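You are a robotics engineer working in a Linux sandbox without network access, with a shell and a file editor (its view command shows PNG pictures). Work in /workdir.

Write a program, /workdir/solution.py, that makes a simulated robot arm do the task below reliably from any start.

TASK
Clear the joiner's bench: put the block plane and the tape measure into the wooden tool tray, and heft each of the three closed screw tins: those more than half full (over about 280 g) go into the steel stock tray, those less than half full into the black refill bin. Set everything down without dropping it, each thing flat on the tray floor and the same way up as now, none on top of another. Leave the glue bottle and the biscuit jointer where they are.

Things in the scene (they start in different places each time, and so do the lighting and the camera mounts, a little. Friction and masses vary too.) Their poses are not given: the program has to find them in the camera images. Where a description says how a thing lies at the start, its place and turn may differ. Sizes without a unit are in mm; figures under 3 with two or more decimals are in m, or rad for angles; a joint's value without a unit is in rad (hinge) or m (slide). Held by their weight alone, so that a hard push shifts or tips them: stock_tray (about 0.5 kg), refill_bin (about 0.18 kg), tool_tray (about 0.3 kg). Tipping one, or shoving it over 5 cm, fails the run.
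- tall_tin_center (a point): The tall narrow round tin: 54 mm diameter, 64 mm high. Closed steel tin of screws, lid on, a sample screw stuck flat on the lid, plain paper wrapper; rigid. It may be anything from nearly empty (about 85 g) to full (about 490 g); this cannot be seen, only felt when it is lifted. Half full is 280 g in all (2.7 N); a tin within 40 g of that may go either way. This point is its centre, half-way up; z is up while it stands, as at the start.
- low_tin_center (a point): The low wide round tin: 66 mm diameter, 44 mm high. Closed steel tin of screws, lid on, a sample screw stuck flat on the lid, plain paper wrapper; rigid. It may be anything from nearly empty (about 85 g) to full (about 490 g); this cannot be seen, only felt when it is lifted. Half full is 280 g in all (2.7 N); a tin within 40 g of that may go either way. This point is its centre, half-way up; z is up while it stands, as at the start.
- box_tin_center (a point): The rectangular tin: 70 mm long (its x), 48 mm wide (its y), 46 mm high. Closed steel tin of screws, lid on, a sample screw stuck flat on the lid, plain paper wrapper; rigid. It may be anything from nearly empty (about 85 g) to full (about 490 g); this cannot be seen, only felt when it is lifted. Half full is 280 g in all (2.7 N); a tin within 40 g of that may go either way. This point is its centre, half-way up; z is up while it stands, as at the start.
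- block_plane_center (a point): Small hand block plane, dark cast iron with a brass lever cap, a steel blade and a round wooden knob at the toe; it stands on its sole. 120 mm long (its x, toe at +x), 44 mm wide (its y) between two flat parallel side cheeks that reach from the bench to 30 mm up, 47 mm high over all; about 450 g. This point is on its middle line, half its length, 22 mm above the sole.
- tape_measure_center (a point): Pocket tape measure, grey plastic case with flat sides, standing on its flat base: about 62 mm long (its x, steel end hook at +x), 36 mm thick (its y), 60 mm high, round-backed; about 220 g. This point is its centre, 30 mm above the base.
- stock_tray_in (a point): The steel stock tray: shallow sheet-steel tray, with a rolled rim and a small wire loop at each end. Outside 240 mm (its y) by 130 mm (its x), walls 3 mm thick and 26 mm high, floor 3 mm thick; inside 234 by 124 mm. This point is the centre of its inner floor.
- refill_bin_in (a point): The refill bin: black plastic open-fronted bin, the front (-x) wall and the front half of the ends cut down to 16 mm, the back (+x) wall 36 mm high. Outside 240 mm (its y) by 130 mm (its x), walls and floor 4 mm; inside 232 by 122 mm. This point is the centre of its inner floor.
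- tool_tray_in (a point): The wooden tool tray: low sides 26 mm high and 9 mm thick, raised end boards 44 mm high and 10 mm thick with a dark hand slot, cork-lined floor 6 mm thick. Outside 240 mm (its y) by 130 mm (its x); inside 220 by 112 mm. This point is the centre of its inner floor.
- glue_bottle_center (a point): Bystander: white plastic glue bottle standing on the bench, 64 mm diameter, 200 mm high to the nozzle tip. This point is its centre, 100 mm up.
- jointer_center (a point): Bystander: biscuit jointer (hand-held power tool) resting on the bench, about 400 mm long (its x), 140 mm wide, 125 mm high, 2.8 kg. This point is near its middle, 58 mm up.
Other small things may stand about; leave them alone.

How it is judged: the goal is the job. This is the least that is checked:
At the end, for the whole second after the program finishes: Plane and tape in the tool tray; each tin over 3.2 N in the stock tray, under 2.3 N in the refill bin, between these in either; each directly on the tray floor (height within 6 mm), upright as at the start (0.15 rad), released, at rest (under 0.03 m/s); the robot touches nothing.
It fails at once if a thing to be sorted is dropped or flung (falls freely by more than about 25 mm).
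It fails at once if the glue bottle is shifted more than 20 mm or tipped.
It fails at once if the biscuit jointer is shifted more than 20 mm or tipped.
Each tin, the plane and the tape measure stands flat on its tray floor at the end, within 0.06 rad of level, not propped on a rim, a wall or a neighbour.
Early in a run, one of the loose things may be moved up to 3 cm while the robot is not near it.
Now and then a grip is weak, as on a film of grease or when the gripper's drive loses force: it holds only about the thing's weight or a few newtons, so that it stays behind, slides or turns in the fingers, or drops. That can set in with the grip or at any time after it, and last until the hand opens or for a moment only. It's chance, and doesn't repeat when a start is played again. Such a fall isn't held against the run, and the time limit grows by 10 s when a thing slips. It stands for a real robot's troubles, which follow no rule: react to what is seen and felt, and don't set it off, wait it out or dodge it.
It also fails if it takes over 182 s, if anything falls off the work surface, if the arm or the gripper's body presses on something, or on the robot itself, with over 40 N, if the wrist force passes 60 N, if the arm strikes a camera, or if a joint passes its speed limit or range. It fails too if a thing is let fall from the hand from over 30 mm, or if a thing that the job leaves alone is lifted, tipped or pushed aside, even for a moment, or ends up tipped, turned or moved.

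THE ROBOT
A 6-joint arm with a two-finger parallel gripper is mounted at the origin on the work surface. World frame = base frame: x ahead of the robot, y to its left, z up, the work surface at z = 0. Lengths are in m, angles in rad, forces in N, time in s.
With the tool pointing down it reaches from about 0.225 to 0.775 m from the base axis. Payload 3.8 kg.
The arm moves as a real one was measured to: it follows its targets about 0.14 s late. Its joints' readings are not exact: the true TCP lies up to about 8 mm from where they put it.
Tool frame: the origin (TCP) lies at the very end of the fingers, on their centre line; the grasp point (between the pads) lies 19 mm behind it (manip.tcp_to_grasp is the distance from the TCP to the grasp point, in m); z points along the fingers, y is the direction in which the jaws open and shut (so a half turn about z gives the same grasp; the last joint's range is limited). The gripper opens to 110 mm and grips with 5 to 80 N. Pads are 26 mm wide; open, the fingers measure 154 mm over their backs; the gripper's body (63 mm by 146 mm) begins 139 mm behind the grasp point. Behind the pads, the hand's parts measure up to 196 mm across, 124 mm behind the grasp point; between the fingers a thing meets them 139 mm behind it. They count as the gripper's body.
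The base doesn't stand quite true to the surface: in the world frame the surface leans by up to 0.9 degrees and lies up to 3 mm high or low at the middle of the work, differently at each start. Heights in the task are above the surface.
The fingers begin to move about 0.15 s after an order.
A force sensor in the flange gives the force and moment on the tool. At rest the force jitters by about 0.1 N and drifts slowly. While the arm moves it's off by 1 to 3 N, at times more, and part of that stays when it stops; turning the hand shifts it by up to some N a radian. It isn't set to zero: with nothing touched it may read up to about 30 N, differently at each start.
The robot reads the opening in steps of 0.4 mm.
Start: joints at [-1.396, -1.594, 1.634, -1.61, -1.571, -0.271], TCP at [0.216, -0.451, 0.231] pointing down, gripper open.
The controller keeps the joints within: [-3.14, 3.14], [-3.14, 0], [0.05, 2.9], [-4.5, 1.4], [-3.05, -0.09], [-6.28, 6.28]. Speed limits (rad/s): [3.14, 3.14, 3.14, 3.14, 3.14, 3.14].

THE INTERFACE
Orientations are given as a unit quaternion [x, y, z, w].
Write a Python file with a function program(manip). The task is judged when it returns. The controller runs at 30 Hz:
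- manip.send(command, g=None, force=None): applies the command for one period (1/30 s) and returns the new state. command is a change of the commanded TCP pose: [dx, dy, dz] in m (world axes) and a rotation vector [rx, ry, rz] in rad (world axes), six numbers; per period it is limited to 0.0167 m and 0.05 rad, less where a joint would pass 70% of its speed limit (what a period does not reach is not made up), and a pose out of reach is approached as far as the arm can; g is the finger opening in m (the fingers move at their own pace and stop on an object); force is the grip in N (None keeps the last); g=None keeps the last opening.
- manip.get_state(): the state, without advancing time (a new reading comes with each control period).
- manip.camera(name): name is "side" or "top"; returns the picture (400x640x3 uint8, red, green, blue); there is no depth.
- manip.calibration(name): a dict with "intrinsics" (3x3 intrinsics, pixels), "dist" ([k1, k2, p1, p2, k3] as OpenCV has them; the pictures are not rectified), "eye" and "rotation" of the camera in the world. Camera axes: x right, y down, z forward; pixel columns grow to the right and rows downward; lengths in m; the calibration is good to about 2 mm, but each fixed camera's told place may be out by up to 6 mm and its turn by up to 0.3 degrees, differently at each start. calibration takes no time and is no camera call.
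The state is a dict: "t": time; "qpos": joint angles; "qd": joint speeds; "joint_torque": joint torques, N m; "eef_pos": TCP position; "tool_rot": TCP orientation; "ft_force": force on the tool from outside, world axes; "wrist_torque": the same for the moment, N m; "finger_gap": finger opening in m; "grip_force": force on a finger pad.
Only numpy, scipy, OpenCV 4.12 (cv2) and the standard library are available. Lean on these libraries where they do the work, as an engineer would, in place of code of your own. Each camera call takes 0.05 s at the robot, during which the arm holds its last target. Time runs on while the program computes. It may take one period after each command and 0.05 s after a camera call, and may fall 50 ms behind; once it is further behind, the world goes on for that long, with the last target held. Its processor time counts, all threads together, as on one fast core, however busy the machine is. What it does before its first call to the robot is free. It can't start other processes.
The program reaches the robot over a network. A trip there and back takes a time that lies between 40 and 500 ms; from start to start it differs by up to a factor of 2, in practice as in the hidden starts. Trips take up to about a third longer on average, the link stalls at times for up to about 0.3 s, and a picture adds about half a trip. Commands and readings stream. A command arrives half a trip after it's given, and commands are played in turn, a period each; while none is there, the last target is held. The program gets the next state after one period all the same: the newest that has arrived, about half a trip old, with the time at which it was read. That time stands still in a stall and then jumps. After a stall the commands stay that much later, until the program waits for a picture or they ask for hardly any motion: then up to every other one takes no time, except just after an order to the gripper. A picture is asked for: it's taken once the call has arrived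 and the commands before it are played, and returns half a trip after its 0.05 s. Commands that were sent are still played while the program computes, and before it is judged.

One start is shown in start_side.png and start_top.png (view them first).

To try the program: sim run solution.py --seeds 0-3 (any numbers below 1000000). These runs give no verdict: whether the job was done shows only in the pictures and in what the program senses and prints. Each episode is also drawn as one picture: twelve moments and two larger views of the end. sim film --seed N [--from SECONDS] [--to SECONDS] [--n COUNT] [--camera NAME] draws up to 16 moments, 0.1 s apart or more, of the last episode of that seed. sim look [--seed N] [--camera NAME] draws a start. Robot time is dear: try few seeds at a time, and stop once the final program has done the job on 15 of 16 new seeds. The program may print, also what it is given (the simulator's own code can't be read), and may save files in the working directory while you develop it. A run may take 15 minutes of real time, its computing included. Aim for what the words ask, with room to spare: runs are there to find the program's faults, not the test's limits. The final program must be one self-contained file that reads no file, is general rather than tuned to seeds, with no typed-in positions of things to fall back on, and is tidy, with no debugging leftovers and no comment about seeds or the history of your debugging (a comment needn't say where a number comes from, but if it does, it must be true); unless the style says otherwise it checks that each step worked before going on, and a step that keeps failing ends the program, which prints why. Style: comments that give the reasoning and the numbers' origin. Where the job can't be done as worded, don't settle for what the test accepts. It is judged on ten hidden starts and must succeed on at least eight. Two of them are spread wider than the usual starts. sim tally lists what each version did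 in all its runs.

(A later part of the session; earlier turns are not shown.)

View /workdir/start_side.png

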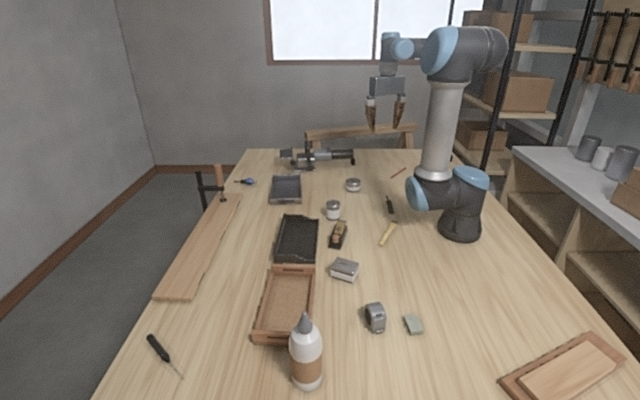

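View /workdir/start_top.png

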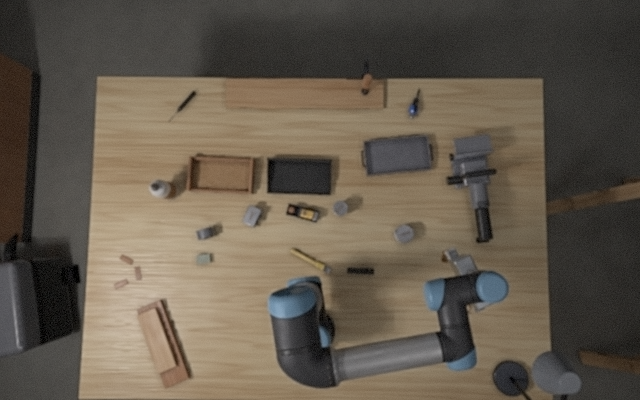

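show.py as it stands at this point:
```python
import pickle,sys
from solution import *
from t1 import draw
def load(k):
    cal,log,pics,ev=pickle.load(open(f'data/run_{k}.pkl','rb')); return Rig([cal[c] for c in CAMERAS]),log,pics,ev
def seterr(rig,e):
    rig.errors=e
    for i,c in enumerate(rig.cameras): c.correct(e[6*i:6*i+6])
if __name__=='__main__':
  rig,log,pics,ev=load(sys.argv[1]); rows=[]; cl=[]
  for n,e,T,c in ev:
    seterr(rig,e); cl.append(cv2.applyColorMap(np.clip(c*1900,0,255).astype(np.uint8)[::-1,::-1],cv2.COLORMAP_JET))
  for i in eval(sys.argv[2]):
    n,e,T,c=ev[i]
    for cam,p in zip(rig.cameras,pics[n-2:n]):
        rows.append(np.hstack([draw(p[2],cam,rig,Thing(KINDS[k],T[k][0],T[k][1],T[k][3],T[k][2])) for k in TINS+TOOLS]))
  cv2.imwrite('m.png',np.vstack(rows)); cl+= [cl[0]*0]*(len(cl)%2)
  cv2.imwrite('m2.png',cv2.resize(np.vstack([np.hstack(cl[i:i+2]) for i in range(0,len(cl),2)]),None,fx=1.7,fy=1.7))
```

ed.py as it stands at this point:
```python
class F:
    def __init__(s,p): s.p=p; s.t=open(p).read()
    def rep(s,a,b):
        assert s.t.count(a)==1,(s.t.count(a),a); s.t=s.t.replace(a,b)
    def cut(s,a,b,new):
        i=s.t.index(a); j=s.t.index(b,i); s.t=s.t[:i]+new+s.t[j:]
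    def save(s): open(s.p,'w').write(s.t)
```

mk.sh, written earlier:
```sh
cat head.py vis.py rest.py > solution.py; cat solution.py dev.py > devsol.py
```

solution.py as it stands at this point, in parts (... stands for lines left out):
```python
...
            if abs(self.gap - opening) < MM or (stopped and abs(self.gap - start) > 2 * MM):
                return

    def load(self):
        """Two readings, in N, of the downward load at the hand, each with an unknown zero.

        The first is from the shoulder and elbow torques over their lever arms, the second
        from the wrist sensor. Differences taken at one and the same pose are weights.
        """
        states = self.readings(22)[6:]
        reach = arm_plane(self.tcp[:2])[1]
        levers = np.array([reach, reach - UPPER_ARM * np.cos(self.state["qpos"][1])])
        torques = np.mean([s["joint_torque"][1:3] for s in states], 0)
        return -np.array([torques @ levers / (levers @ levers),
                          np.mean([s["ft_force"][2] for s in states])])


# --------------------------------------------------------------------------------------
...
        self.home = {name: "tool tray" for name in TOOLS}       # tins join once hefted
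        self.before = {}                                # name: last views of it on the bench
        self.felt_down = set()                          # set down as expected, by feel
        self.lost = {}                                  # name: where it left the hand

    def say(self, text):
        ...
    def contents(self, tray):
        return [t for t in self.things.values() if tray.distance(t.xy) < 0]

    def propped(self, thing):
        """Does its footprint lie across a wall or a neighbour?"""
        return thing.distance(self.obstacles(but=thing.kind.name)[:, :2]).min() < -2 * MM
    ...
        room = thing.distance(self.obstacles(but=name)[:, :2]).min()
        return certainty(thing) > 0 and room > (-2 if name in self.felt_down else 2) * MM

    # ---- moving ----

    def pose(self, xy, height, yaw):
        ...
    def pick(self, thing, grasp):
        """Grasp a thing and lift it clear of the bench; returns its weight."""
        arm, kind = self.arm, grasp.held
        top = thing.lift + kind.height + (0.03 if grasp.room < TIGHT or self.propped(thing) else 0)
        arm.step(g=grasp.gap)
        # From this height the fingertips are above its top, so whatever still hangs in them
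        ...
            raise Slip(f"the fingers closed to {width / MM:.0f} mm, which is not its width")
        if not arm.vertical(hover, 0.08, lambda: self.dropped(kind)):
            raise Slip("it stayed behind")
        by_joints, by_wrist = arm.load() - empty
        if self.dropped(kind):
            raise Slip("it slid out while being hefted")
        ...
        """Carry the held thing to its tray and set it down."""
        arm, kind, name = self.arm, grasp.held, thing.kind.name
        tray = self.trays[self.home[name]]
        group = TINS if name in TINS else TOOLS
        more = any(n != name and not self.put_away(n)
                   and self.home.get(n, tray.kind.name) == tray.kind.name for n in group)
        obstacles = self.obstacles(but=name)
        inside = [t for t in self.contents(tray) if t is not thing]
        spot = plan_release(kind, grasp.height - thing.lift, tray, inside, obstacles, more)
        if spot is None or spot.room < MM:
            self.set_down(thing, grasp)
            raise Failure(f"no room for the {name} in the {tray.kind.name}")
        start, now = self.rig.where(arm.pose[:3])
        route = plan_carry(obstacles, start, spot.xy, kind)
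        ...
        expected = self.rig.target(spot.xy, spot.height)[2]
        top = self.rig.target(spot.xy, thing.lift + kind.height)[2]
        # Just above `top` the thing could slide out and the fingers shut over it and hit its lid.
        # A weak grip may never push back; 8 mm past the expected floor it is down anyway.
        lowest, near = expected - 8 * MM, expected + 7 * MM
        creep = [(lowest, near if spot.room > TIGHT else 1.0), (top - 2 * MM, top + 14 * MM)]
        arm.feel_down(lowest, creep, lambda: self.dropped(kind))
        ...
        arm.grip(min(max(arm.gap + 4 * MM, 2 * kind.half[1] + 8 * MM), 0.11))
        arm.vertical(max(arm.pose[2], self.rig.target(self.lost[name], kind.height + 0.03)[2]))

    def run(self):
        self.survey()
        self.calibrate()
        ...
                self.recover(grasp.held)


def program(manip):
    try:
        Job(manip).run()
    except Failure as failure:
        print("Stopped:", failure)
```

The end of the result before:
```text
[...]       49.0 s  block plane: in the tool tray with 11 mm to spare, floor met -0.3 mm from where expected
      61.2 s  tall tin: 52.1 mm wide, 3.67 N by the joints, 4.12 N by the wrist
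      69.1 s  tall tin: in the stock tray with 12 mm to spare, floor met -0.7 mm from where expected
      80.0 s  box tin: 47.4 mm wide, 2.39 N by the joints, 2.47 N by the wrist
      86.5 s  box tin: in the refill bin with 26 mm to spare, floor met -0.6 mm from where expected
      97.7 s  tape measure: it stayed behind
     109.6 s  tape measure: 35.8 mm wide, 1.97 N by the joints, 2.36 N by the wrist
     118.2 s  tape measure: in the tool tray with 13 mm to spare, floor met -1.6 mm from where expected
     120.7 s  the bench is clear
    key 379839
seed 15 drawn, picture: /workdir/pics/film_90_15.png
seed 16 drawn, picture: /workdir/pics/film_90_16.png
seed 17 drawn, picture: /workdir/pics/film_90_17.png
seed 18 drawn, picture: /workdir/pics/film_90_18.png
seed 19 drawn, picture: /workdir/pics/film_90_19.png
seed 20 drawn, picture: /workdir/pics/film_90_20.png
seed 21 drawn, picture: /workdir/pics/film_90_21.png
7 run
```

```bash
cd /workdir; cat > inj.py <<'E'

_place = Job.place; done = set(); FAULT = {}
def place(self, thing, grasp):
    n = thing.kind.name
    if n in done or n not in FAULT: return _place(self, thing, grasp)
    done.add(n); f = FAULT[n]; tray = self.trays[self.home[n]]; arm = self.arm
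    if f == 'wrong': tray = self.trays['stock tray' if self.home[n] != 'stock tray' else 'refill bin']
    c = self.contents(tray); y = -np.sign(tray.local(c[0].xy)[1])*.04 if c else 0.0
    xy = tray.world(np.array([-.052 if f == 'rim' else 0.005, y]))
    yaw = arm.nearest_yaw(tray.yaw + (0.9 if n == 'block plane' else np.pi/2))
    arm.follow([np.r_[arm.pose[:2], .13, arm.pose[3]], self.pose(xy, .13, yaw), self.pose(xy, .06, yaw)], .25)
    arm.feel_down(.005, [(0, 1)]); arm.grip(.105); arm.vertical(.11)
    arm.follow([arm.pose + [-.03, .02, 0, 0]], .2)
    raise Slip('INJECTED ' + f)
Job.place = place
E
(cat devsol.py inj.py; echo "FAULT.update({'tall tin':'rim','block plane':'rim','box tin':'wrong'})") > i1.py; (cat devsol.py inj.py; echo "FAULT.update({'low tin':'rim','tape measure':'rim','box tin':'in'})") > i2.py; sim run i1.py --seeds 21; sim run i2.py --seeds 20
```

```text
seed 21: stopped at 192.01 s: out of time (192.01 s, 11.37 s of it while the program computed)
  peaks (forces smoothed over 0.04 s; joint_speed as a share of its limit): {'wrist_N': 14.79, 'joint_speed': 0.47}
  printed:
             look: tape 0.77 d=[-1 -7] | box 0.70 d=[ 1 -7] | tall 0.68 d=[ 0 -6] | glue 0.57 d=[ 0 -6] | low 0.87 d=[ 0 -8] | block 1.35 d=[ 0 -7] [12, 15, 11]
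      10.3 s  low tin: taking it with 16 mm to spare
      18.6 s  low tin: 64.1 mm wide, 3.18 N by the joints, 3.75 N by the wrist
      28.8 s  low tin: in the stock tray with 12 mm to spare, floor met -1.8 mm from where expected
             look: tape 0.77 | box 0.70 | tall 0.68 | glue 0.57 | low 1.01 | block 1.36 [0, 0, 0]
      32.1 s  block plane: taking it with 16 mm to spare
      41.4 s  block plane: 42.7 mm wide, 5.01 N by the joints, 5.07 N by the wrist
      49.8 s  block plane: INJECTED rim
             look: tape 0.77 | box 0.70 | tall 0.69 | glue 0.56 | low 1.00 | block 0.80 d=[116 439] [0, 0, 0]
      52.6 s  tall tin: taking it with 16 mm to spare
      63.8 s  tall tin: 52.1 mm wide, 3.67 N by the joints, 4.30 N by the wrist
      71.9 s  tall tin: INJECTED rim
             look: tape 0.77 | box 0.69 | tall 0.95 d=[ 138 -311] | glue 0.57 | low 0.86 | block 0.80 [0, 0, 0]
      74.6 s  box tin: taking it with 16 mm to spare
      83.2 s  box tin: 47.4 mm wide, 2.42 N by the joints, 3.20 N by the wrist
      89.1 s  box tin: INJECTED wrong
             look: tape 0.77 | box 1.21 d=[199 -98] | tall 0.91 d=[-2 22] | glue 0.56 | low 0.80 | block 0.80 [0, 0, 0]
      92.0 s  tape measure: taking it with 16 mm to spare
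     102.7 s  tape measure: 35.8 mm wide, 1.96 N by the joints, 2.03 N by the wrist
     111.0 s  tape measure: in the tool tray with 10 mm to spare, floor met -1.8 mm from where expected
             look: tape 1.05 | box 1.21 | tall 0.92 | glue 0.56 | low 0.80 | block 0.63 [0, 0, 0]
     113.2 s  tall tin: taking it with 10 mm to spare
     121.5 s  tall tin: the fingers closed to 63 mm, which is not its width
             look: tape 1.06 | box 1.21 | tall 0.90 | glue 0.56 | low 0.79 | block 0.63 [0, 0, 0]
     125.7 s  box tin: taking it with 7 mm to spare
     133.1 s  box tin: it stayed behind
             look: tape 1.06 | box 1.27 d=[6 0] | tall 0.94 | glue 0.56 | low 0.77 | block 0.63 [0, 0, 0]
     137.1 s  box tin: taking it with 9 mm to spare
     146.4 s  box tin: 69.1 mm wide, 2.45 N by the joints, 2.88 N by the wrist
     153.3 s  box tin: in the refill bin with 37 mm to spare, floor met -0.6 mm from where expected
             look: tape 1.07 | box 1.48 | tall 0.90 d=[2 4] | glue 0.56 | low 0.92 | block 0.64 [0, 0, 0]
     155.7 s  block plane: taking it with -8 mm to spare
     167.1 s  block plane: a finger met something 16 mm up
             look: tape 1.05 | box 1.48 | tall 0.90 | glue 0.56 | low 0.92 | block 0.64 d=[-6 -4] [0, 0, 0]
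     171.0 s  block plane: taking it with -12 mm to spare
     181.4 s  block plane: a finger met something 35 mm up
             look: tape 1.05 | box 1.48 | tall 0.90 | glue 0.56 | low 0.91 | block 0.65 [0, 0, 0]
     185.3 s  block plane: taking it with -12 mm to spare
    key 379839
seed 21 drawn, picture: /workdir/pics/film_91_21.png
1 run
seed 20: ran (90.25 s, 4.0 s of it while the program computed)
  peaks (forces smoothed over 0.04 s; joint_speed as a share of its limit): {'wrist_N': 24.53, 'joint_speed': 0.46}
  printed:
             look: low 0.87 d=[-2  2] | tall 0.80 d=[-3  3] | box 0.85 d=[-2  3] | tape 0.99 | glue 0.61 d=[-3  3] | block 1.32 d=[-22  -6] [5, 5, 4]
      10.2 s  tape measure: taking it with 16 mm to spare
      19.9 s  tape measure: 35.5 mm wide, 1.82 N by the joints, 2.33 N by the wrist
      29.0 s  tape measure: INJECTED rim
             look: low 0.87 | tall 0.80 | box 0.86 | tape 1.06 d=[ 162 -462] | glue 0.61 | block 1.32 [0, 0, 0]
      32.1 s  box tin: taking it with 16 mm to spare
      41.5 s  box tin: 47.1 mm wide, 3.33 N by the joints, 3.61 N by the wrist
      51.1 s  box tin: INJECTED in
             look: low 0.86 | tall 0.80 | box 0.58 d=[163 105] | tape 1.05 | glue 0.61 | block 1.32 [0, 0, 0]
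      54.1 s  tall tin: taking it with 16 mm to spare
      64.6 s  tall tin: 52.1 mm wide, 1.23 N by the joints, 2.26 N by the wrist
      71.9 s  tall tin: in the refill bin with 11 mm to spare, floor met +1.8 mm from where expected
             look: low 0.86 | tall 1.59 | box 0.57 | tape 1.04 | glue 0.61 | block 1.30 [0, 0, 0]
      74.5 s  block plane: taking it with 16 mm to spare
      84.2 s  block plane: 42.7 mm wide, 4.75 N by the joints, 4.85 N by the wrist
    Stopped: no room for the block plane in the tool tray
    key 340023
seed 20 drawn, picture: /workdir/pics/film_92_20.png
1 run
```

```bash
cd /workdir; python3 show.py 379839 "[2,4,-1]"; mv m.png a.png; python3 show.py 340023 "[-1]"; python3 -c "
import cv2,numpy as np
cv2.imwrite('m.png',np.vstack([cv2.imread('a.png'),cv2.imread('m.png')]))"
```

View /workdir/m.png

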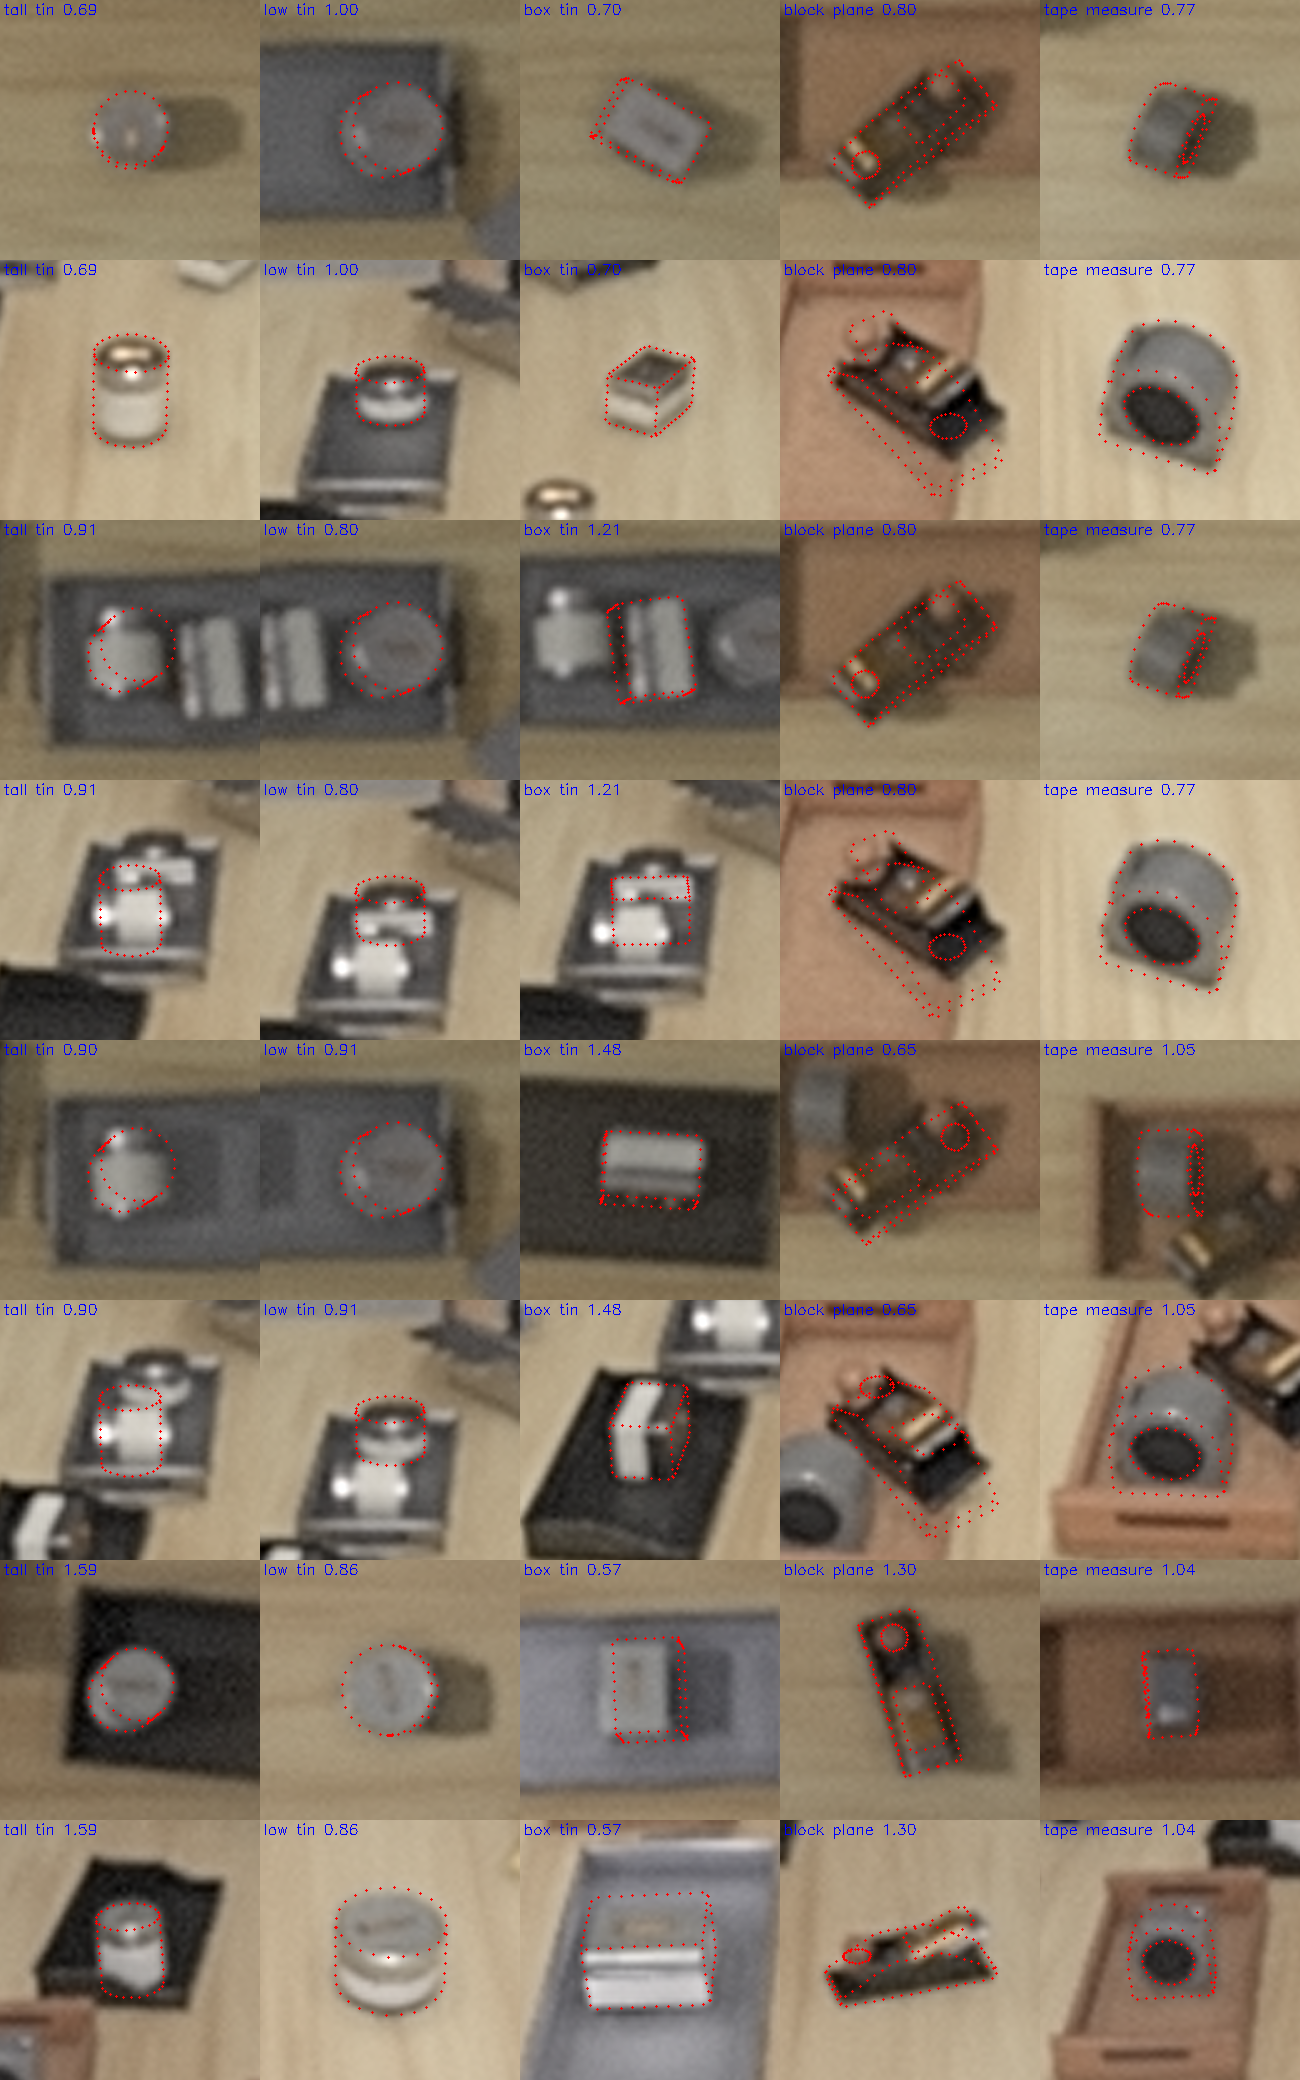

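```bash
cd /workdir; python3 - <<'E'
from ed import F
r=F('rest.py')
r.cut("    def load(self):","\n\n# ---",'''    def load(self):
        """The downward load at the hand in N, plus a constant that depends on the pose.

        It is the shoulder and elbow torques over their lever arms. At rest these repeat to
        about 0.03 N, whereas the wrist sensor reads about 0.5 N more after a lift than
        after a descent, which is as much as the margin between a light and a heavy tin.
        """
        states = self.readings(22)[6:]
        reach = arm_plane(self.tcp[:2])[1]
        levers = np.array([reach, reach - UPPER_ARM * np.cos(self.state["qpos"][1])])
        torques = np.mean([s["joint_torque"][1:3] for s in states], 0)
        return -torques @ levers / (levers @ levers)
''')
r.cut("        by_joints, by_wrist =","    def place(",'''        weight = arm.load() - empty
        if self.dropped(kind):
            raise Slip("it slid out while being hefted")
        if weight < 0.4:                        # half of what an empty tin weighs
            self.set_down(thing, grasp)
            raise Slip("it does not hang free")
        self.say(f"{kind.name}: {width / MM:.1f} mm between the pads, {weight:.2f} N")
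        return weight

''')
r.cut("    def propped(","    # ---- moving",'''    def room_around(self, thing):
        """From its footprint to the nearest wall or neighbour; negative if it lies across one."""
        return thing.distance(self.obstacles(but=thing.kind.name)[:, :2]).min()

    def at_home(self, name):
        thing = self.things[name]
        return (name in self.home and certainty(thing) > 0
                and self.trays[self.home[name]].distance(thing.xy) < 0)

    def more_to_come(self, name):
        """Might another thing still have to go into the same tray?"""
        return any(other != name and other not in self.felt_down
                   and self.home.get(other, self.home[name]) == self.home[name]
                   for other in (TINS if name in TINS else TOOLS))

    def put_away(self, name):
        """Is it standing free on the floor of the tray where it belongs?"""
        if not self.at_home(name):
            return False
        room = self.room_around(self.things[name])
        if name in self.felt_down:
            return room > -2 * MM
        # It fell in. That will do only if it is clearly free and in nothing's way.
        return room > TIGHT and not self.more_to_come(name)

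''')
r.rep("(0.03 if grasp.room < TIGHT or self.propped(thing) else 0)","(0.03 if grasp.room < TIGHT else 0.0)")
r.cut("        group = TINS if","        obstacles = self.obstacles(but=name)\n        inside","")
r.rep("spot = plan_release(kind, grasp.height - thing.lift, tray, inside, obstacles, more)","spot = plan_release(kind, grasp.height - thing.lift, tray, inside, obstacles,\n                            self.more_to_come(name))")
r.rep('''        # A weak grip may never push back; 8 mm past the expected floor it is down anyway.
        lowest, near = expected - 8 * MM, expected + 7 * MM''','''        # A weak grip may never push back; with the fingertips just off the floor it is down.
        lowest = self.rig.target(spot.xy, thing.lift + 2 * MM)[2]
        near = expected + 7 * MM''')
r.rep('''            raise Failure(f"no room for''','''            raise Slip(f"no room for''')
r.rep('''f"no room for the {name} in the {tray.kind.name}"''','''f"no room in the {tray.kind.name}"''')
r.cut("    def run(self):","\n\ndef program",'''    def choose(self, names):
        """The next thing to take, and how."""
        options = []
        for name in names:
            thing = self.things[name]
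            if self.room_around(thing) < -2 * MM:
                # Leaning on a 26 mm rim, its middle is raised by about this much.
                thing = replace(thing, lift=18 * MM)
            grasp = plan_grasp(thing, self.obstacles(but=name))
            # Hemmed-in things wait until their neighbours have gone. Of the rest, those that
            # fell into a tray go first, then those nearest the trays, which clears the way.
            merit = (min(grasp.room, 12 * MM) - 5 * MM * self.tries[name]
                     + 20 * MM * (thing.lift > 0) + 0.01 * thing.xy[0])
            options.append((merit, thing, grasp))
        return max(options, key=lambda o: o[0])[1:]

    def worth_trying(self, name):
        # An attempt takes about 20 of the 182 s; late on, a thing already in its tray stays.
        late = self.arm.state["t"] > 150 and self.at_home(name)
        return self.tries[name] < ATTEMPTS and not late

    def run(self):
        self.survey()
        self.calibrate()
        while True:
            views = self.look()
            todo = [name for name in self.tries if not self.put_away(name)]
            if not todo:
                self.say("the bench is clear")
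                return
            open_ = [name for name in todo if self.worth_trying(name)]
            if not open_:
                raise Failure("not properly put away: " + "; ".join(
                    f"{name} ({self.trouble.get(name, 'not standing free')})" for name in todo))
            seen = [name for name in open_ if certainty(self.things[name]) > 0]
            if not seen:
                for name in open_:
                    self.tries[name] += 1
                    self.trouble[name] = "it is nowhere to be seen standing upright"
                continue
            thing, grasp = self.choose(seen)
            name = thing.kind.name
            self.tries[name] += 1
            self.felt_down.discard(name)
            if not thing.lift or name not in self.before:
                self.before[name] = views
            self.say(f"{name}: taking it with {grasp.room / MM:.0f} mm to spare")
            try:
                weight = self.pick(thing, grasp)
                if name in TINS:
                    self.home[name] = "stock tray" if weight > HALF_FULL else "refill bin"
                self.place(thing, grasp)
            except Slip as slip:
                self.say(f"{name}: {slip}")
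                self.trouble[name] = str(slip)
                self.recover(grasp.held)
''')
r.t=r.t.replace("open_","pending")
r.rep("if t is not thing]","if t.kind.name != name]")
r.rep("        self.lost = {}  ","        self.tries = dict.fromkeys(TINS + TOOLS, 0)\n        self.trouble = {}                               # name: what last went wrong\n        self.lost = {}  ")
r.save()
E
sh mk.sh; awk 'length>100{print FILENAME": "FNR}' solution.py; sed -n '395,$p' solution.py
```

```text
solution.py: 1143
    responses = []
    for yaw in yaws:
        d = Thing(kind, np.zeros(2), yaw).distance(grid(offsets, offsets))
        inside, border = d < 0, (d > 4 * MM) & (d < 20 * MM)
        responses.append(cv2.filter2D(plan, -1, inside / inside.sum() - border / border.sum()))
    best = np.max(responses, 0)
    cells = np.argwhere(best == ndimage.maximum_filter(best, 13))
    cells = sorted(cells, key=lambda c: -best[tuple(c)])[:count]
    return [Thing(kind, BENCH[0, 0] + ((cell + 0.5) * shrink - 0.5) * CELL,
                  yaws[np.argmax([r[tuple(cell)] for r in responses])]) for cell in cells]


def fit_either_way(rig, views, rough, reach, yaw_reach):
    """A footprint does not tell front from back, so try both."""
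    flips = (0, np.pi) if rough.kind.period > np.pi else (0,)
    return max((fit(rig, views, replace(rough, yaw=rough.yaw + flip), reach, yaw_reach)
                for flip in flips), key=lambda t: t.score)


def find_trays(rig, top, free):
    """The three trays differ in tone: black, grey but not black, and redder than the bench."""
    dark = top.maps["dark"]
    tones = {"refill bin": dark, "stock tray": top.maps["grey"] * (1 - dark),
             "tool tray": top.maps["red"]}
    trays, inner = {}, grid(span(0.05, 0.01), span(0.1, 0.01))
    for name, tone in tones.items():
        # Tone alone can be misled by the jointer or a shadow, so the edges decide.
        plan = top.plan(tone * free, 0.02)
        roughs = footprint_search(plan, KINDS[name], 2, 4)
        trays[name] = max((fit(rig, [top], rough, 70 * MM, 0.1) for rough in roughs),
                          key=lambda t: t.score * (plan[cell_of(t.world(inner))].mean() > 0.3))
        free = free * (1 - silhouette(top.camera, trays[name]))
    return trays


def silhouette(camera, thing, margin=1):
    """Mask of the pixels that a thing covers."""
    points = thing.kind.model.point @ turn(thing.yaw).T + at_height(thing.xy, thing.lift)
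    hull = cv2.convexHull(np.round(camera.project(points)).astype(np.int32))
    mask = cv2.fillConvexPoly(np.zeros((400, 640), np.float32), hull, 1)
    return cv2.polylines(mask, [hull], True, 1, 2 * margin)


def find_things(rig, views, free):
    """The plane by its footprint; the rest by trying each model on each grey spot."""
    top = views[0]
    grey, red, dark = (top.plan(top.maps[t] * free, 0.04) for t in ("grey", "red", "dark"))
    # The brass cap tells the plane from other dark bars, such as the jointer's tail.
    filled, red = np.max([grey, red, dark], 0), blur(red, 1)
    planes = [fit_either_way(rig, views, rough, 12 * MM, 0.25)
              for rough in footprint_search(filled, KINDS["block plane"], 1, 12)
              if red[rough.distance(BENCH) < -10 * MM].max() > 0.5]
    if not planes:
        return {}
    plane = max(planes, key=lambda t: t.score)
    grey *= plane.distance(BENCH) > 8 * MM
    spots = blur(grey, 14 * MM / CELL)
    # What is still mostly grey 35 mm around is too big to be one of these: the jointer.
    small = blur(grey, 35 * MM / CELL) < 0.6
    peaks = (spots == ndimage.maximum_filter(spots, 9)) & (spots > 0.3) & small
    names = TINS + ("tape measure", "glue bottle")
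    table, eye = [], top.camera.eye
    for xy in BENCH[peaks]:
        # The bottle shows its white shoulder, about 140 mm up, so it stands nearer the camera.
        under = eye[:2] + (xy - eye[:2]) * (eye[2] - 0.14) / (eye[2] - 0.04)
        in_reach = 0.225 < np.linalg.norm(xy) < REACH
        table.append([fit(rig, views, Thing(KINDS[n], xy), 14 * MM) if in_reach
                      else Thing(KINDS[n], xy) for n in names[:-1]]
                     + [fit(rig, views, Thing(KINDS[names[-1]], under), 18 * MM)])
    scores = np.array([[t.score for t in row] for row in table]).reshape(-1, len(names))
    things = {names[j]: table[i][j] for i, j in zip(*linear_sum_assignment(-scores))}
    things["block plane"] = plane
    return things


# --------------------------------------------------------------------------------------
# Calibration
# --------------------------------------------------------------------------------------

class Rig:
    """Cameras, bench and arm, adjusted to agree with each other by least squares."""

    # Spread of each unknown, about half the bound the task gives for it.
    SPREAD = np.array(2 * (3 * [3 * MM] + 3 * [0.0025])   # each camera: place, turn
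                      + [2 * MM, 0.008, 0.008]            # bench: height, two slopes
                      + 3 * [3 * MM] + 3 * [0.004]        # arm: offset, change with reach
                      + 2 * [0.004])                      # hand: lean
    MIDDLE = np.array([0.5, 0.0])

    def __init__(self, calibrations):
        self.cameras = [Camera(c) for c in calibrations]
        self.errors = np.zeros(len(self.SPREAD))
        self.ties = []          # (rough place, height above the bench, pixel in each camera)
        self.marks = []         # (camera, TCP as read, height above the TCP, pixel)

    def on_bench(self, xy, height=0.0):
        e = self.errors[12:15]
        return at_height(xy, e[0] + (xy - self.MIDDLE) @ e[1:] + height)

    def arm_error(self, tcp, above=0.0):
        """True minus read place of a point on the hand's axis. Joint errors turn with the
        base joint, so the terms are radial, tangential and vertical."""
        e = self.errors[15:]
        local = e[:3] + e[3:6] * (np.hypot(*tcp[:2]) - 0.5) + np.r_[e[6:], 0] * above
        return turn(np.arctan2(tcp[1], tcp[0])) @ local

    def hand_point(self, tcp, above=0.0):
        return tcp + UP * above + self.arm_error(tcp, above)

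    def target(self, xy, height):
        """The reading at which the fingertips truly stand `height` above the bench at xy."""
        point = self.on_bench(xy, height)
        return point - self.arm_error(point)

    def where(self, tcp):
        """The inverse of target()."""
        point = self.hand_point(tcp)
        return point[:2], point[2] - self.on_bench(point[:2])[2]

    def touched(self, excess):
        """The fingertips met the bench while believed to be `excess` above it."""
        self.errors[17] -= excess

    def tie(self, views, thing):
        """Note where both cameras see one thing, if both see it well."""
        kind, place = thing.kind, self.on_bench(thing.xy)
        height = min(kind.height / 2, 0.1)
        pixels = []
        for view in views:
            shift, score = locate(view, kind.model, kind.tone, place, turn(thing.yaw),
                                  7 if kind.inner else 2)
            if score < 0.5:
                return
            pixels.append(view.camera.project(place + UP * height) + shift)
        self.ties.append((thing.xy, height, pixels))

    def mark(self, view, model, tone, tcp, yaw, above, least):
        """Note where one camera sees a part of the hand; False if it fits under `least`."""
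        shift, score = locate(view, model, tone, tcp, turn(yaw), 10)
        if score >= least:
            pixel = view.camera.project(tcp + UP * above) + shift
            self.marks.append((view.camera, tcp, above, pixel))
        return score >= least

    def adjust(self):
        if not self.ties:
            raise Failure("the two cameras have nothing in common to see")
        count = len(self.SPREAD)
        places, heights, pixels = (np.array(a) for a in zip(*self.ties))

        def misfit(x):
            self.errors = x[:count] * self.SPREAD
            for i, camera in enumerate(self.cameras):
                camera.correct(self.errors[6 * i:6 * i + 6])
            points = self.on_bench(places + x[count:].reshape(-1, 2) * 0.01, heights)
            seen = [c.project(points) - pixels[:, i] for i, c in enumerate(self.cameras)]
            seen += [c.project(self.hand_point(tcp, above)) - pixel
                     for c, tcp, above, pixel in self.marks]
            # Sightings are good to about 0.4 pixel. Large misfits are weighted down so
            # that one bad sighting cannot drag the others.
            r = np.concatenate([s.ravel() for s in seen]) / 0.4
            return np.r_[x[:count], r / (1 + (r / 2) ** 2) ** 0.25]

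        start = np.r_[self.errors / self.SPREAD, np.zeros(places.size)]
        misfit(least_squares(misfit, start, ftol=1e-3).x)      # leaves the solution in place


# --------------------------------------------------------------------------------------
# The arm
# --------------------------------------------------------------------------------------

PERIOD = 1 / 30
# Link sizes of a UR5e; they reproduce the start pose that the task gives.
UPPER_ARM, WRIST_SIDE, WRIST_AHEAD = 0.425, 0.1333, 0.0997


def arm_plane(xy):
    """Base joint angle, and reach in the arm's plane, that put the hand above xy."""
    radius = np.linalg.norm(xy, axis=-1)
    angle = np.arctan2(xy[..., 1], xy[..., 0]) - np.arcsin(WRIST_SIDE / radius)
    return angle, np.sqrt(radius ** 2 - WRIST_SIDE ** 2)


def arm_mask(camera, tcp):
    """The pixels of the top picture that the arm may cover."""
    angle, reach = arm_plane(tcp[:2])
    wrist, z = reach - WRIST_AHEAD, tcp[2]
    chain = np.array([(reach, WRIST_SIDE, z), (reach, WRIST_SIDE, z + 0.38),
                      (wrist, WRIST_SIDE, z + 0.34), (wrist, -0.04, z + 0.34),
                      (0, 0, 0.6), (0, 0.17, 0.6), (0, 0.17, 0.16), (0, 0, 0)]) @ turn(angle).T
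    pixels = np.round(camera.project(chain)).astype(np.int32)
    scale = camera.matrix[0, 0] / (camera.eye[2] - z - 0.3)        # pixels per metre up there
    mask = cv2.polylines(np.zeros((400, 640), np.float32), [pixels], False, 1, int(0.13 * scale))
    hand = np.round(camera.project(tcp + 0.17 * UP)).astype(int)
    return cv2.circle(mask, hand.tolist(), int(0.1 * scale), 1, -1)


class Arm:
    """Moves in the arm's own coordinates; a pose is (x, y, z, yaw)."""

    def __init__(self, manip):
        self.manip = manip
        self.state = manip.get_state()
        jaws = Rotation.from_quat(self.state["tool_rot"]).as_matrix()[:, 1]
        self.pose = np.r_[self.tcp, np.arctan2(jaws[1], jaws[0])]       # as commanded

    @property
    def tcp(self):
        return np.array(self.state["eef_pos"])

    @property
    def gap(self):
        return self.state["finger_gap"]

    def step(self, pose=None, g=None):
        """One period; True if it brought a new reading (none comes while the link stalls)."""
        d = np.zeros(4) if pose is None else pose - self.pose
        before = self.state["t"]
        self.state = self.manip.send([d[0], d[1], d[2], 0.0, 0.0, d[3]], g, GRIP)
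        self.pose = self.pose + d
        return self.state["t"] > before

    def readings(self, count):
        states = []
        while len(states) < count:
            if self.step():
                states.append(self.state)
        return states

    def nearest_yaw(self, yaw):
        """The same jaw direction with the least turning, within the last joint's range."""
        options = yaw % np.pi + np.pi * np.arange(-2, 2)
        options = options[np.abs(options) < 4.0]
        return options[np.argmin(np.abs(options - self.pose[3]))]

    def follow(self, poses, speed, stop=None):
        """Pass through the poses and come to rest. False if `stop` cut the move short."""
        path = np.vstack([self.pose, poses])
        d = np.diff(path, axis=0)
        # Hand and base each turn at 1 rad/s at most, so that their sum at the last joint
        # stays under the 2.2 rad/s at which the controller starts to cut commands.
        times = np.max([np.linalg.norm(d[:, :3], axis=1) / speed, np.abs(d[:, 2]) / 0.15,
                        np.abs(d[:, 3]), np.abs(np.diff(arm_plane(path[:, :2])[0]))], 0)
        times = np.r_[0, np.cumsum(times + 1e-6)]
        ticks = np.arange(-6, times[-1] / PERIOD + 8) * PERIOD
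        track = np.array([np.interp(ticks, times, column) for column in path.T]).T
        # A 0.4 s window rounds the corners and keeps accelerations near 1 m/s^2.
        window = np.hanning(15)[1:-1]
        for pose in ndimage.convolve1d(track, window / window.sum(), axis=0, mode="nearest"):
            self.step(pose)
            if stop and stop():
                return False
        self.settle()
        return True

    def settle(self):
        """Wait until the readings show the arm at rest at its target (a load sags it a little)."""
        trail = []
        for _ in range(60):
            trail.append(self.readings(1)[0]["eef_pos"])
            if (len(trail) >= 3 and np.ptp(trail[-3:], axis=0).max() < 0.2 * MM
                    and np.linalg.norm(self.tcp - self.pose[:3]) < 1.5 * MM):
                return
        # A command was cut at a limit, so take the arm's word for where it is.
        self.pose[:3] = self.tcp

    def vertical(self, z, speed=0.12, stop=None):
        return self.follow([np.r_[self.pose[:2], z, self.pose[3]]], speed, stop)

    def feel_down(self, z, creep, stop=None):
        """Descend to z; True if something pushes back first, or `stop` says so.

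        `creep` lists the (low, high) bands in which something rigid may be met. Contact is
        stiff (14 N/mm, measured on the bench) and the news comes late, so there the command
        may lead the last reading by 2.5 mm only: that bounds the force even in a stall.
        """
        zero = np.mean([s["ft_force"][2] for s in self.readings(3)])
        for _ in range(600):
            slow = any(low <= self.pose[2] <= high for low, high in creep)
            speed, lead = (0.012, 2.5 * MM) if slow else (0.04, 10 * MM)
            next_z = max(self.pose[2] - speed * PERIOD, self.tcp[2] - lead, z)
            self.step(np.r_[self.pose[:2], min(next_z, self.pose[2]), self.pose[3]])
            # 5 N is clear of the 3 N by which motion upsets the sensor.
            if self.state["ft_force"][2] - zero > 5.0 or (stop and stop()):
                self.step(np.r_[self.pose[:2], self.tcp[2], self.pose[3]])
                self.settle()
                return True
            if self.tcp[2] < z + 0.5 * MM:
                return False
        raise Failure("the arm does not follow a slow descent")

    def grip(self, opening):
        """Move the fingers and wait until they arrive or stand still on something."""
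        start, gaps = self.gap, []
        self.step(g=opening)
        for _ in range(90):
            gaps.append(self.readings(1)[0]["finger_gap"])
            stopped = len(gaps) >= 5 and np.ptp(gaps[-5:]) < 0.5 * MM
            if abs(self.gap - opening) < MM or (stopped and abs(self.gap - start) > 2 * MM):
                return

    def load(self):
        """The downward load at the hand in N, plus a constant that depends on the pose.

        It is the shoulder and elbow torques over their lever arms. At rest these repeat to
        about 0.03 N, whereas the wrist sensor reads about 0.5 N more after a lift than
        after a descent, which is as much as the margin between a light and a heavy tin.
        """
        states = self.readings(22)[6:]
< truncated lines 311-572 >
...and all else."""
        occupied = self.clutter > 0
        cells = occupied & ~ndimage.binary_erosion(occupied)
        cells[::2, ::2] = occupied[::2, ::2]
        known = [t for name, t in {**self.trays, **self.things}.items() if name != but]
        return np.vstack([at_height(BENCH[cells], self.clutter[cells])]
                         + [outline(t) for t in known])

    def calibrate(self):
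        """Show the hand to both cameras at three places spread over the work."""
        spots = np.array([t.xy for name, t in {**self.trays, **self.things}.items()
                          if name != "glue bottle"])
        (near, right), (far, left) = np.percentile(spots, [15, 85], axis=0)
        self.arm.step(g=SHOW_GAP)
        seen = 0
        for xy in ((near, right), (far, (left + right) / 2), (near, left)):
            self.travel(np.array(xy), 0.09, 0.0)
            top, side = self.views()
            tcp, base = self.arm.tcp, self.arm.state["qpos"][0]
            # In clear view the cap scores over 1 and the faces over 0.4.
            seen += self.rig.mark(top, WRIST_CAP, "blue", tcp, base, 0.38, 0.8)
            self.rig.mark(side, WRIST_CAP, "blue", tcp, base, 0.38, 0.7)
            self.rig.mark(side, HAND_FACES, "grey", tcp, self.arm.pose[3], 0.16, 0.35)
        if seen < 2:
            raise Failure("the top camera does not show the wrist where the arm reports it")
        self.rig.adjust()

    def refind(self, views, thing, reach, yaw_reach=np.pi):
        """Fit a thing near its last pose, on the bench or in a tray, clear of the others."""
        others = [t for t in self.things.values() if t.kind is not thing.kind]

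        def vacant(xy):
            return np.min([t.distance(xy) for t in others], 0) > 0.5 * thing.kind.half[1]

        def on_bench(xy):
            return vacant(xy) & (np.min([t.distance(xy) for t in self.trays.values()], 0) > 0)

        found = [fit(self.rig, views, replace(thing, lift=0.0), reach, yaw_reach, on_bench)]
        before = self.before.get(thing.kind.name)       # None if never taken up
        for tray in self.trays.values():
            if before and tray.distance(thing.xy) < reach:
                changes = [view.since(old) for view, old in zip(views, before)]
                found.append(fit(self.rig, changes, replace(thing, lift=tray.kind.floor), reach,
                                 yaw_reach, lambda xy: vacant(xy) & (tray.distance(xy) < 0),
                                 weights=(2, 1)))       # from the side, walls hide its base
        return max(found, key=certainty)

    def look(self):
        """Draw the arm out of the way and bring every pose up to date."""
        top = self.rig.cameras[0]
        watched = np.vstack([outline(t) for t in self.things.values()])
        pixels = top.project(watched)[None]
        parks = [np.array([0.25, y]) for y in span(0.3, 0.075)]
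        self.travel(min(parks, key=lambda xy: np.linalg.norm(xy - self.arm.pose[:2])
                        + 20 * sample(arm_mask(top, at_height(xy, 0.1)), pixels).mean()),
                    0.1, np.pi / 2)
        views = self.views()
        # Between looks something may have been nudged by up to 30 mm.
        for name, tray in self.trays.items():
            found = fit(self.rig, views, tray, 40 * MM, 0.2, weights=(2, 1))
            # Contents hide part of the rim and blur the fit by a few millimetres.
            if not self.contents(tray) or np.linalg.norm(found.xy - tray.xy) > 8 * MM:
                self.trays[name] = found
        for name, thing in self.things.items():
            if name in self.felt_down:
                # The hand knows its place better than the cameras do; they only confirm it.
                thing.score = self.refind(views, thing, 4 * MM, 0.1).score
                if certainty(thing) > 0:
                    continue
                self.felt_down.remove(name)
            if name in self.lost:
                thing = replace(thing, xy=self.lost.pop(name))
                found = self.refind(views, thing, 0.1)
            else:
                found = self.refind(views, thing, 40 * MM)
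            if name != "glue bottle" and certainty(found) < 0:
                found = self.refind(views, thing, 0.16)
            self.things[name] = found
        self.map_clutter(views)
        return views

    def contents(self, tray):
        return [t for t in self.things.values() if tray.distance(t.xy) < 0]

    def room_around(self, thing):
        """From its footprint to the nearest wall or neighbour; negative if it lies across one."""
        return thing.distance(self.obstacles(but=thing.kind.name)[:, :2]).min()

    def at_home(self, name):
        thing = self.things[name]
        return (name in self.home and certainty(thing) > 0
                and self.trays[self.home[name]].distance(thing.xy) < 0)

    def more_to_come(self, name):
        """Might another thing still have to go into the same tray?"""
        return any(other != name and other not in self.felt_down
                   and self.home.get(other, self.home[name]) == self.home[name]
                   for other in (TINS if name in TINS else TOOLS))

    def put_away(self, name):
        """Is it standing free on the floor of the tray where it belongs?"""
        if not self.at_home(name):
            return False
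        room = self.room_around(self.things[name])
        if name in self.felt_down:
            return room > -2 * MM
        # It fell in. That will do only if it is clearly free and in nothing's way.
        return room > TIGHT and not self.more_to_come(name)

    # ---- moving ----

    def pose(self, xy, height, yaw):
        return np.r_[self.rig.target(xy, height), yaw]

    def travel(self, xy, height, yaw):
        """With an empty hand: up over everything on the way, across, and down."""
        start, now = self.rig.where(self.arm.pose[:3])
        route = np.linspace(start, xy, 20)
        needed = passing_heights(self.obstacles(), route, 0.11)
        over = max(height, needed.max())
        yaws = np.linspace(self.arm.pose[3], self.arm.nearest_yaw(yaw), len(route))
        heights = np.linspace(max(now, over), over, len(route))
        poses = [self.pose(*p) for p in zip(route, heights, yaws)]
        self.arm.follow(poses + [self.pose(xy, height, yaws[-1])], 0.3)

    def dropped(self, kind):
        """The jaws reach their order, and stop pressing, only if the thing has left them."""
        return (self.arm.gap < 2 * kind.half[1] - SQUEEZE + 1.5 * MM
                and self.arm.state["grip_force"] < 1.0)

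    def pick(self, thing, grasp):
        """Grasp a thing and lift it clear of the bench; returns its weight."""
        arm, kind = self.arm, grasp.held
        top = thing.lift + kind.height + (0.03 if grasp.room < TIGHT else 0.0)
        arm.step(g=grasp.gap)
        # From this height the fingertips are above its top, so whatever still hangs in them
        # later cannot be resting on the bench.
        self.travel(thing.xy, top + 10 * MM, grasp.yaw)
        hover, bottom = arm.pose[2], self.rig.target(thing.xy, grasp.height)[2]
        empty = arm.load()
        # If the thing is not where it was seen, a fingertip lands on its top: pass that slowly.
        below_top = self.rig.target(thing.xy, thing.lift + kind.height - 5 * MM)[2]
        creep = [(below_top if grasp.room > TIGHT else bottom, 1.0), (bottom, bottom + 4 * MM)]
        if arm.feel_down(bottom, creep):
            excess = self.rig.where(arm.tcp)[1] - thing.lift
            if excess < 15 * MM:                # no rim is that low
                self.rig.touched(excess)
            raise Slip(f"a finger met something {excess / MM:.0f} mm up")
        arm.grip(2 * kind.half[1] - SQUEEZE)
        width = arm.gap
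        if abs(width + MM - 2 * kind.half[1]) > 3.5 * MM:       # the pads give by about 1 mm
            raise Slip(f"the fingers closed to {width / MM:.0f} mm, which is not its width")
        if not arm.vertical(hover, 0.08, lambda: self.dropped(kind)):
            raise Slip("it stayed behind")
        weight = arm.load() - empty
        if self.dropped(kind):
            raise Slip("it slid out while being hefted")
        if weight < 0.4:                        # half of what an empty tin weighs
            self.set_down(thing, grasp)
            raise Slip("it does not hang free")
        self.say(f"{kind.name}: {width / MM:.1f} mm between the pads, {weight:.2f} N")
        return weight

    def place(self, thing, grasp):
        """Carry the held thing to its tray and set it down."""
        arm, kind, name = self.arm, grasp.held, thing.kind.name
        tray = self.trays[self.home[name]]
        obstacles = self.obstacles(but=name)
        inside = [t for t in self.contents(tray) if t.kind.name != name]
        spot = plan_release(kind, grasp.height - thing.lift, tray, inside, obstacles,
                            self.more_to_come(name))
        if spot is None or spot.room < MM:
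            self.set_down(thing, grasp)
            raise Slip(f"no room in the {tray.kind.name}")
        start, now = self.rig.where(arm.pose[:3])
        route = plan_carry(obstacles, start, spot.xy, kind)
        needed = np.maximum(passing_heights(obstacles, route, 2 * kind.half[1], kind), now)
        # Rise ahead of an obstacle, at a gentle slope, and do not dip between two.
        needed = np.minimum(np.maximum.accumulate(needed), np.maximum.accumulate(needed[::-1])[::-1])
        apart = np.linalg.norm(route - route[:, None], axis=2)
        heights = (needed - 0.5 * np.maximum(apart - 0.02, 0)).max(1)
        yaws = np.linspace(arm.pose[3], arm.nearest_yaw(spot.yaw), len(route))
        # At 0.2 m/s a dropped thing has a third of the energy it would take to tip it over.
        if not arm.follow([self.pose(*p) for p in zip(route, heights, yaws)], 0.2,
                          lambda: self.dropped(kind)):
            raise Slip("it dropped on the way")
        self.things[name] = replace(thing, xy=spot.xy, yaw=thing.yaw + yaws[-1] - yaws[0],
                                    lift=tray.kind.floor)
        early = self.set_down(self.things[name], spot)
        self.say(f"{name}: in the {tray.kind.name} with {spot.room / MM:.0f} mm to spare, "
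                 f"floor met {early / MM:+.1f} mm from where expected")
        # Met early with room all round, it has only slid down in the fingers.
        if early < 7 * MM or spot.room > TIGHT:
            self.felt_down.add(name)

    def set_down(self, thing, spot):
        """Lower until the floor is felt, then let go; returns how much early it was met."""
        arm, kind = self.arm, spot.held
        expected = self.rig.target(spot.xy, spot.height)[2]
        top = self.rig.target(spot.xy, thing.lift + kind.height)[2]
        # Just above `top` the thing could slide out and the fingers shut over it and hit its lid.
        # A weak grip may never push back; with the fingertips just off the floor it is down.
        lowest = self.rig.target(spot.xy, thing.lift + 2 * MM)[2]
        near = expected + 7 * MM
        creep = [(lowest, near if spot.room > TIGHT else 1.0), (top - 2 * MM, top + 14 * MM)]
        arm.feel_down(lowest, creep, lambda: self.dropped(kind))
        if arm.tcp[2] > near - 2 * MM and not self.dropped(kind):
            # Met at speed, it has slid or turned in the fingers and may hang free again.
            arm.vertical(arm.pose[2] + MM)
            arm.feel_down(lowest, [(lowest, 1.0)], lambda: self.dropped(kind))
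        early = arm.tcp[2] - expected
        if self.dropped(kind):
            raise Slip("it slid out while being lowered")
        arm.grip(spot.gap)
        arm.vertical(top + max(early, 0) + 10 * MM)
        return early

    def recover(self, kind):
        """Let go and get clear, without knocking whatever is now under the fingers."""
        arm, name = self.arm, kind.name
        self.lost[name] = self.rig.where(arm.tcp)[0]
        arm.settle()
        arm.grip(min(max(arm.gap + 4 * MM, 2 * kind.half[1] + 8 * MM), 0.11))
        arm.vertical(max(arm.pose[2], self.rig.target(self.lost[name], kind.height + 0.03)[2]))

    def choose(self, names):
        """The next thing to take, and how."""
        options = []
        for name in names:
            thing = self.things[name]
            if self.room_around(thing) < -2 * MM:
                # Leaning on a 26 mm rim, its middle is raised by about this much.
                thing = replace(thing, lift=18 * MM)
            grasp = plan_grasp(thing, self.obstacles(but=name))
            # Hemmed-in things wait until their neighbours have gone. Of the rest, those that
            # fell into a tray go first, then those nearest the trays, which clears the way.
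            merit = (min(grasp.room, 12 * MM) - 5 * MM * self.tries[name]
                     + 20 * MM * (thing.lift > 0) + 0.01 * thing.xy[0])
            options.append((merit, thing, grasp))
        return max(options, key=lambda o: o[0])[1:]

    def worth_trying(self, name):
        # An attempt takes about 20 of the 182 s; late on, a thing already in its tray stays.
        late = self.arm.state["t"] > 150 and self.at_home(name)
        return self.tries[name] < ATTEMPTS and not late

    def run(self):
        self.survey()
        self.calibrate()
        while True:
            views = self.look()
            todo = [name for name in self.tries if not self.put_away(name)]
            if not todo:
                self.say("the bench is clear")
                return
            pending = [name for name in todo if self.worth_trying(name)]
            if not pending:
                raise Failure("not properly put away: " + "; ".join(
                    f"{name} ({self.trouble.get(name, 'not standing free')})" for name in todo))
            seen = [name for name in pending if certainty(self.things[name]) > 0]
            if not seen:
                for name in pending:
                    self.tries[name] += 1
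                    self.trouble[name] = "it is nowhere to be seen standing upright"
                continue
            thing, grasp = self.choose(seen)
            name = thing.kind.name
            self.tries[name] += 1
            self.felt_down.discard(name)
            if not thing.lift or name not in self.before:
                self.before[name] = views
            self.say(f"{name}: taking it with {grasp.room / MM:.0f} mm to spare")
            try:
                weight = self.pick(thing, grasp)
                if name in TINS:
                    self.home[name] = "stock tray" if weight > HALF_FULL else "refill bin"
                self.place(thing, grasp)
            except Slip as slip:
                self.say(f"{name}: {slip}")
                self.trouble[name] = str(slip)
                self.recover(grasp.held)


def program(manip):
    try:
        Job(manip).run()
    except Failure as failure:
        print("Stopped:", failure)
```

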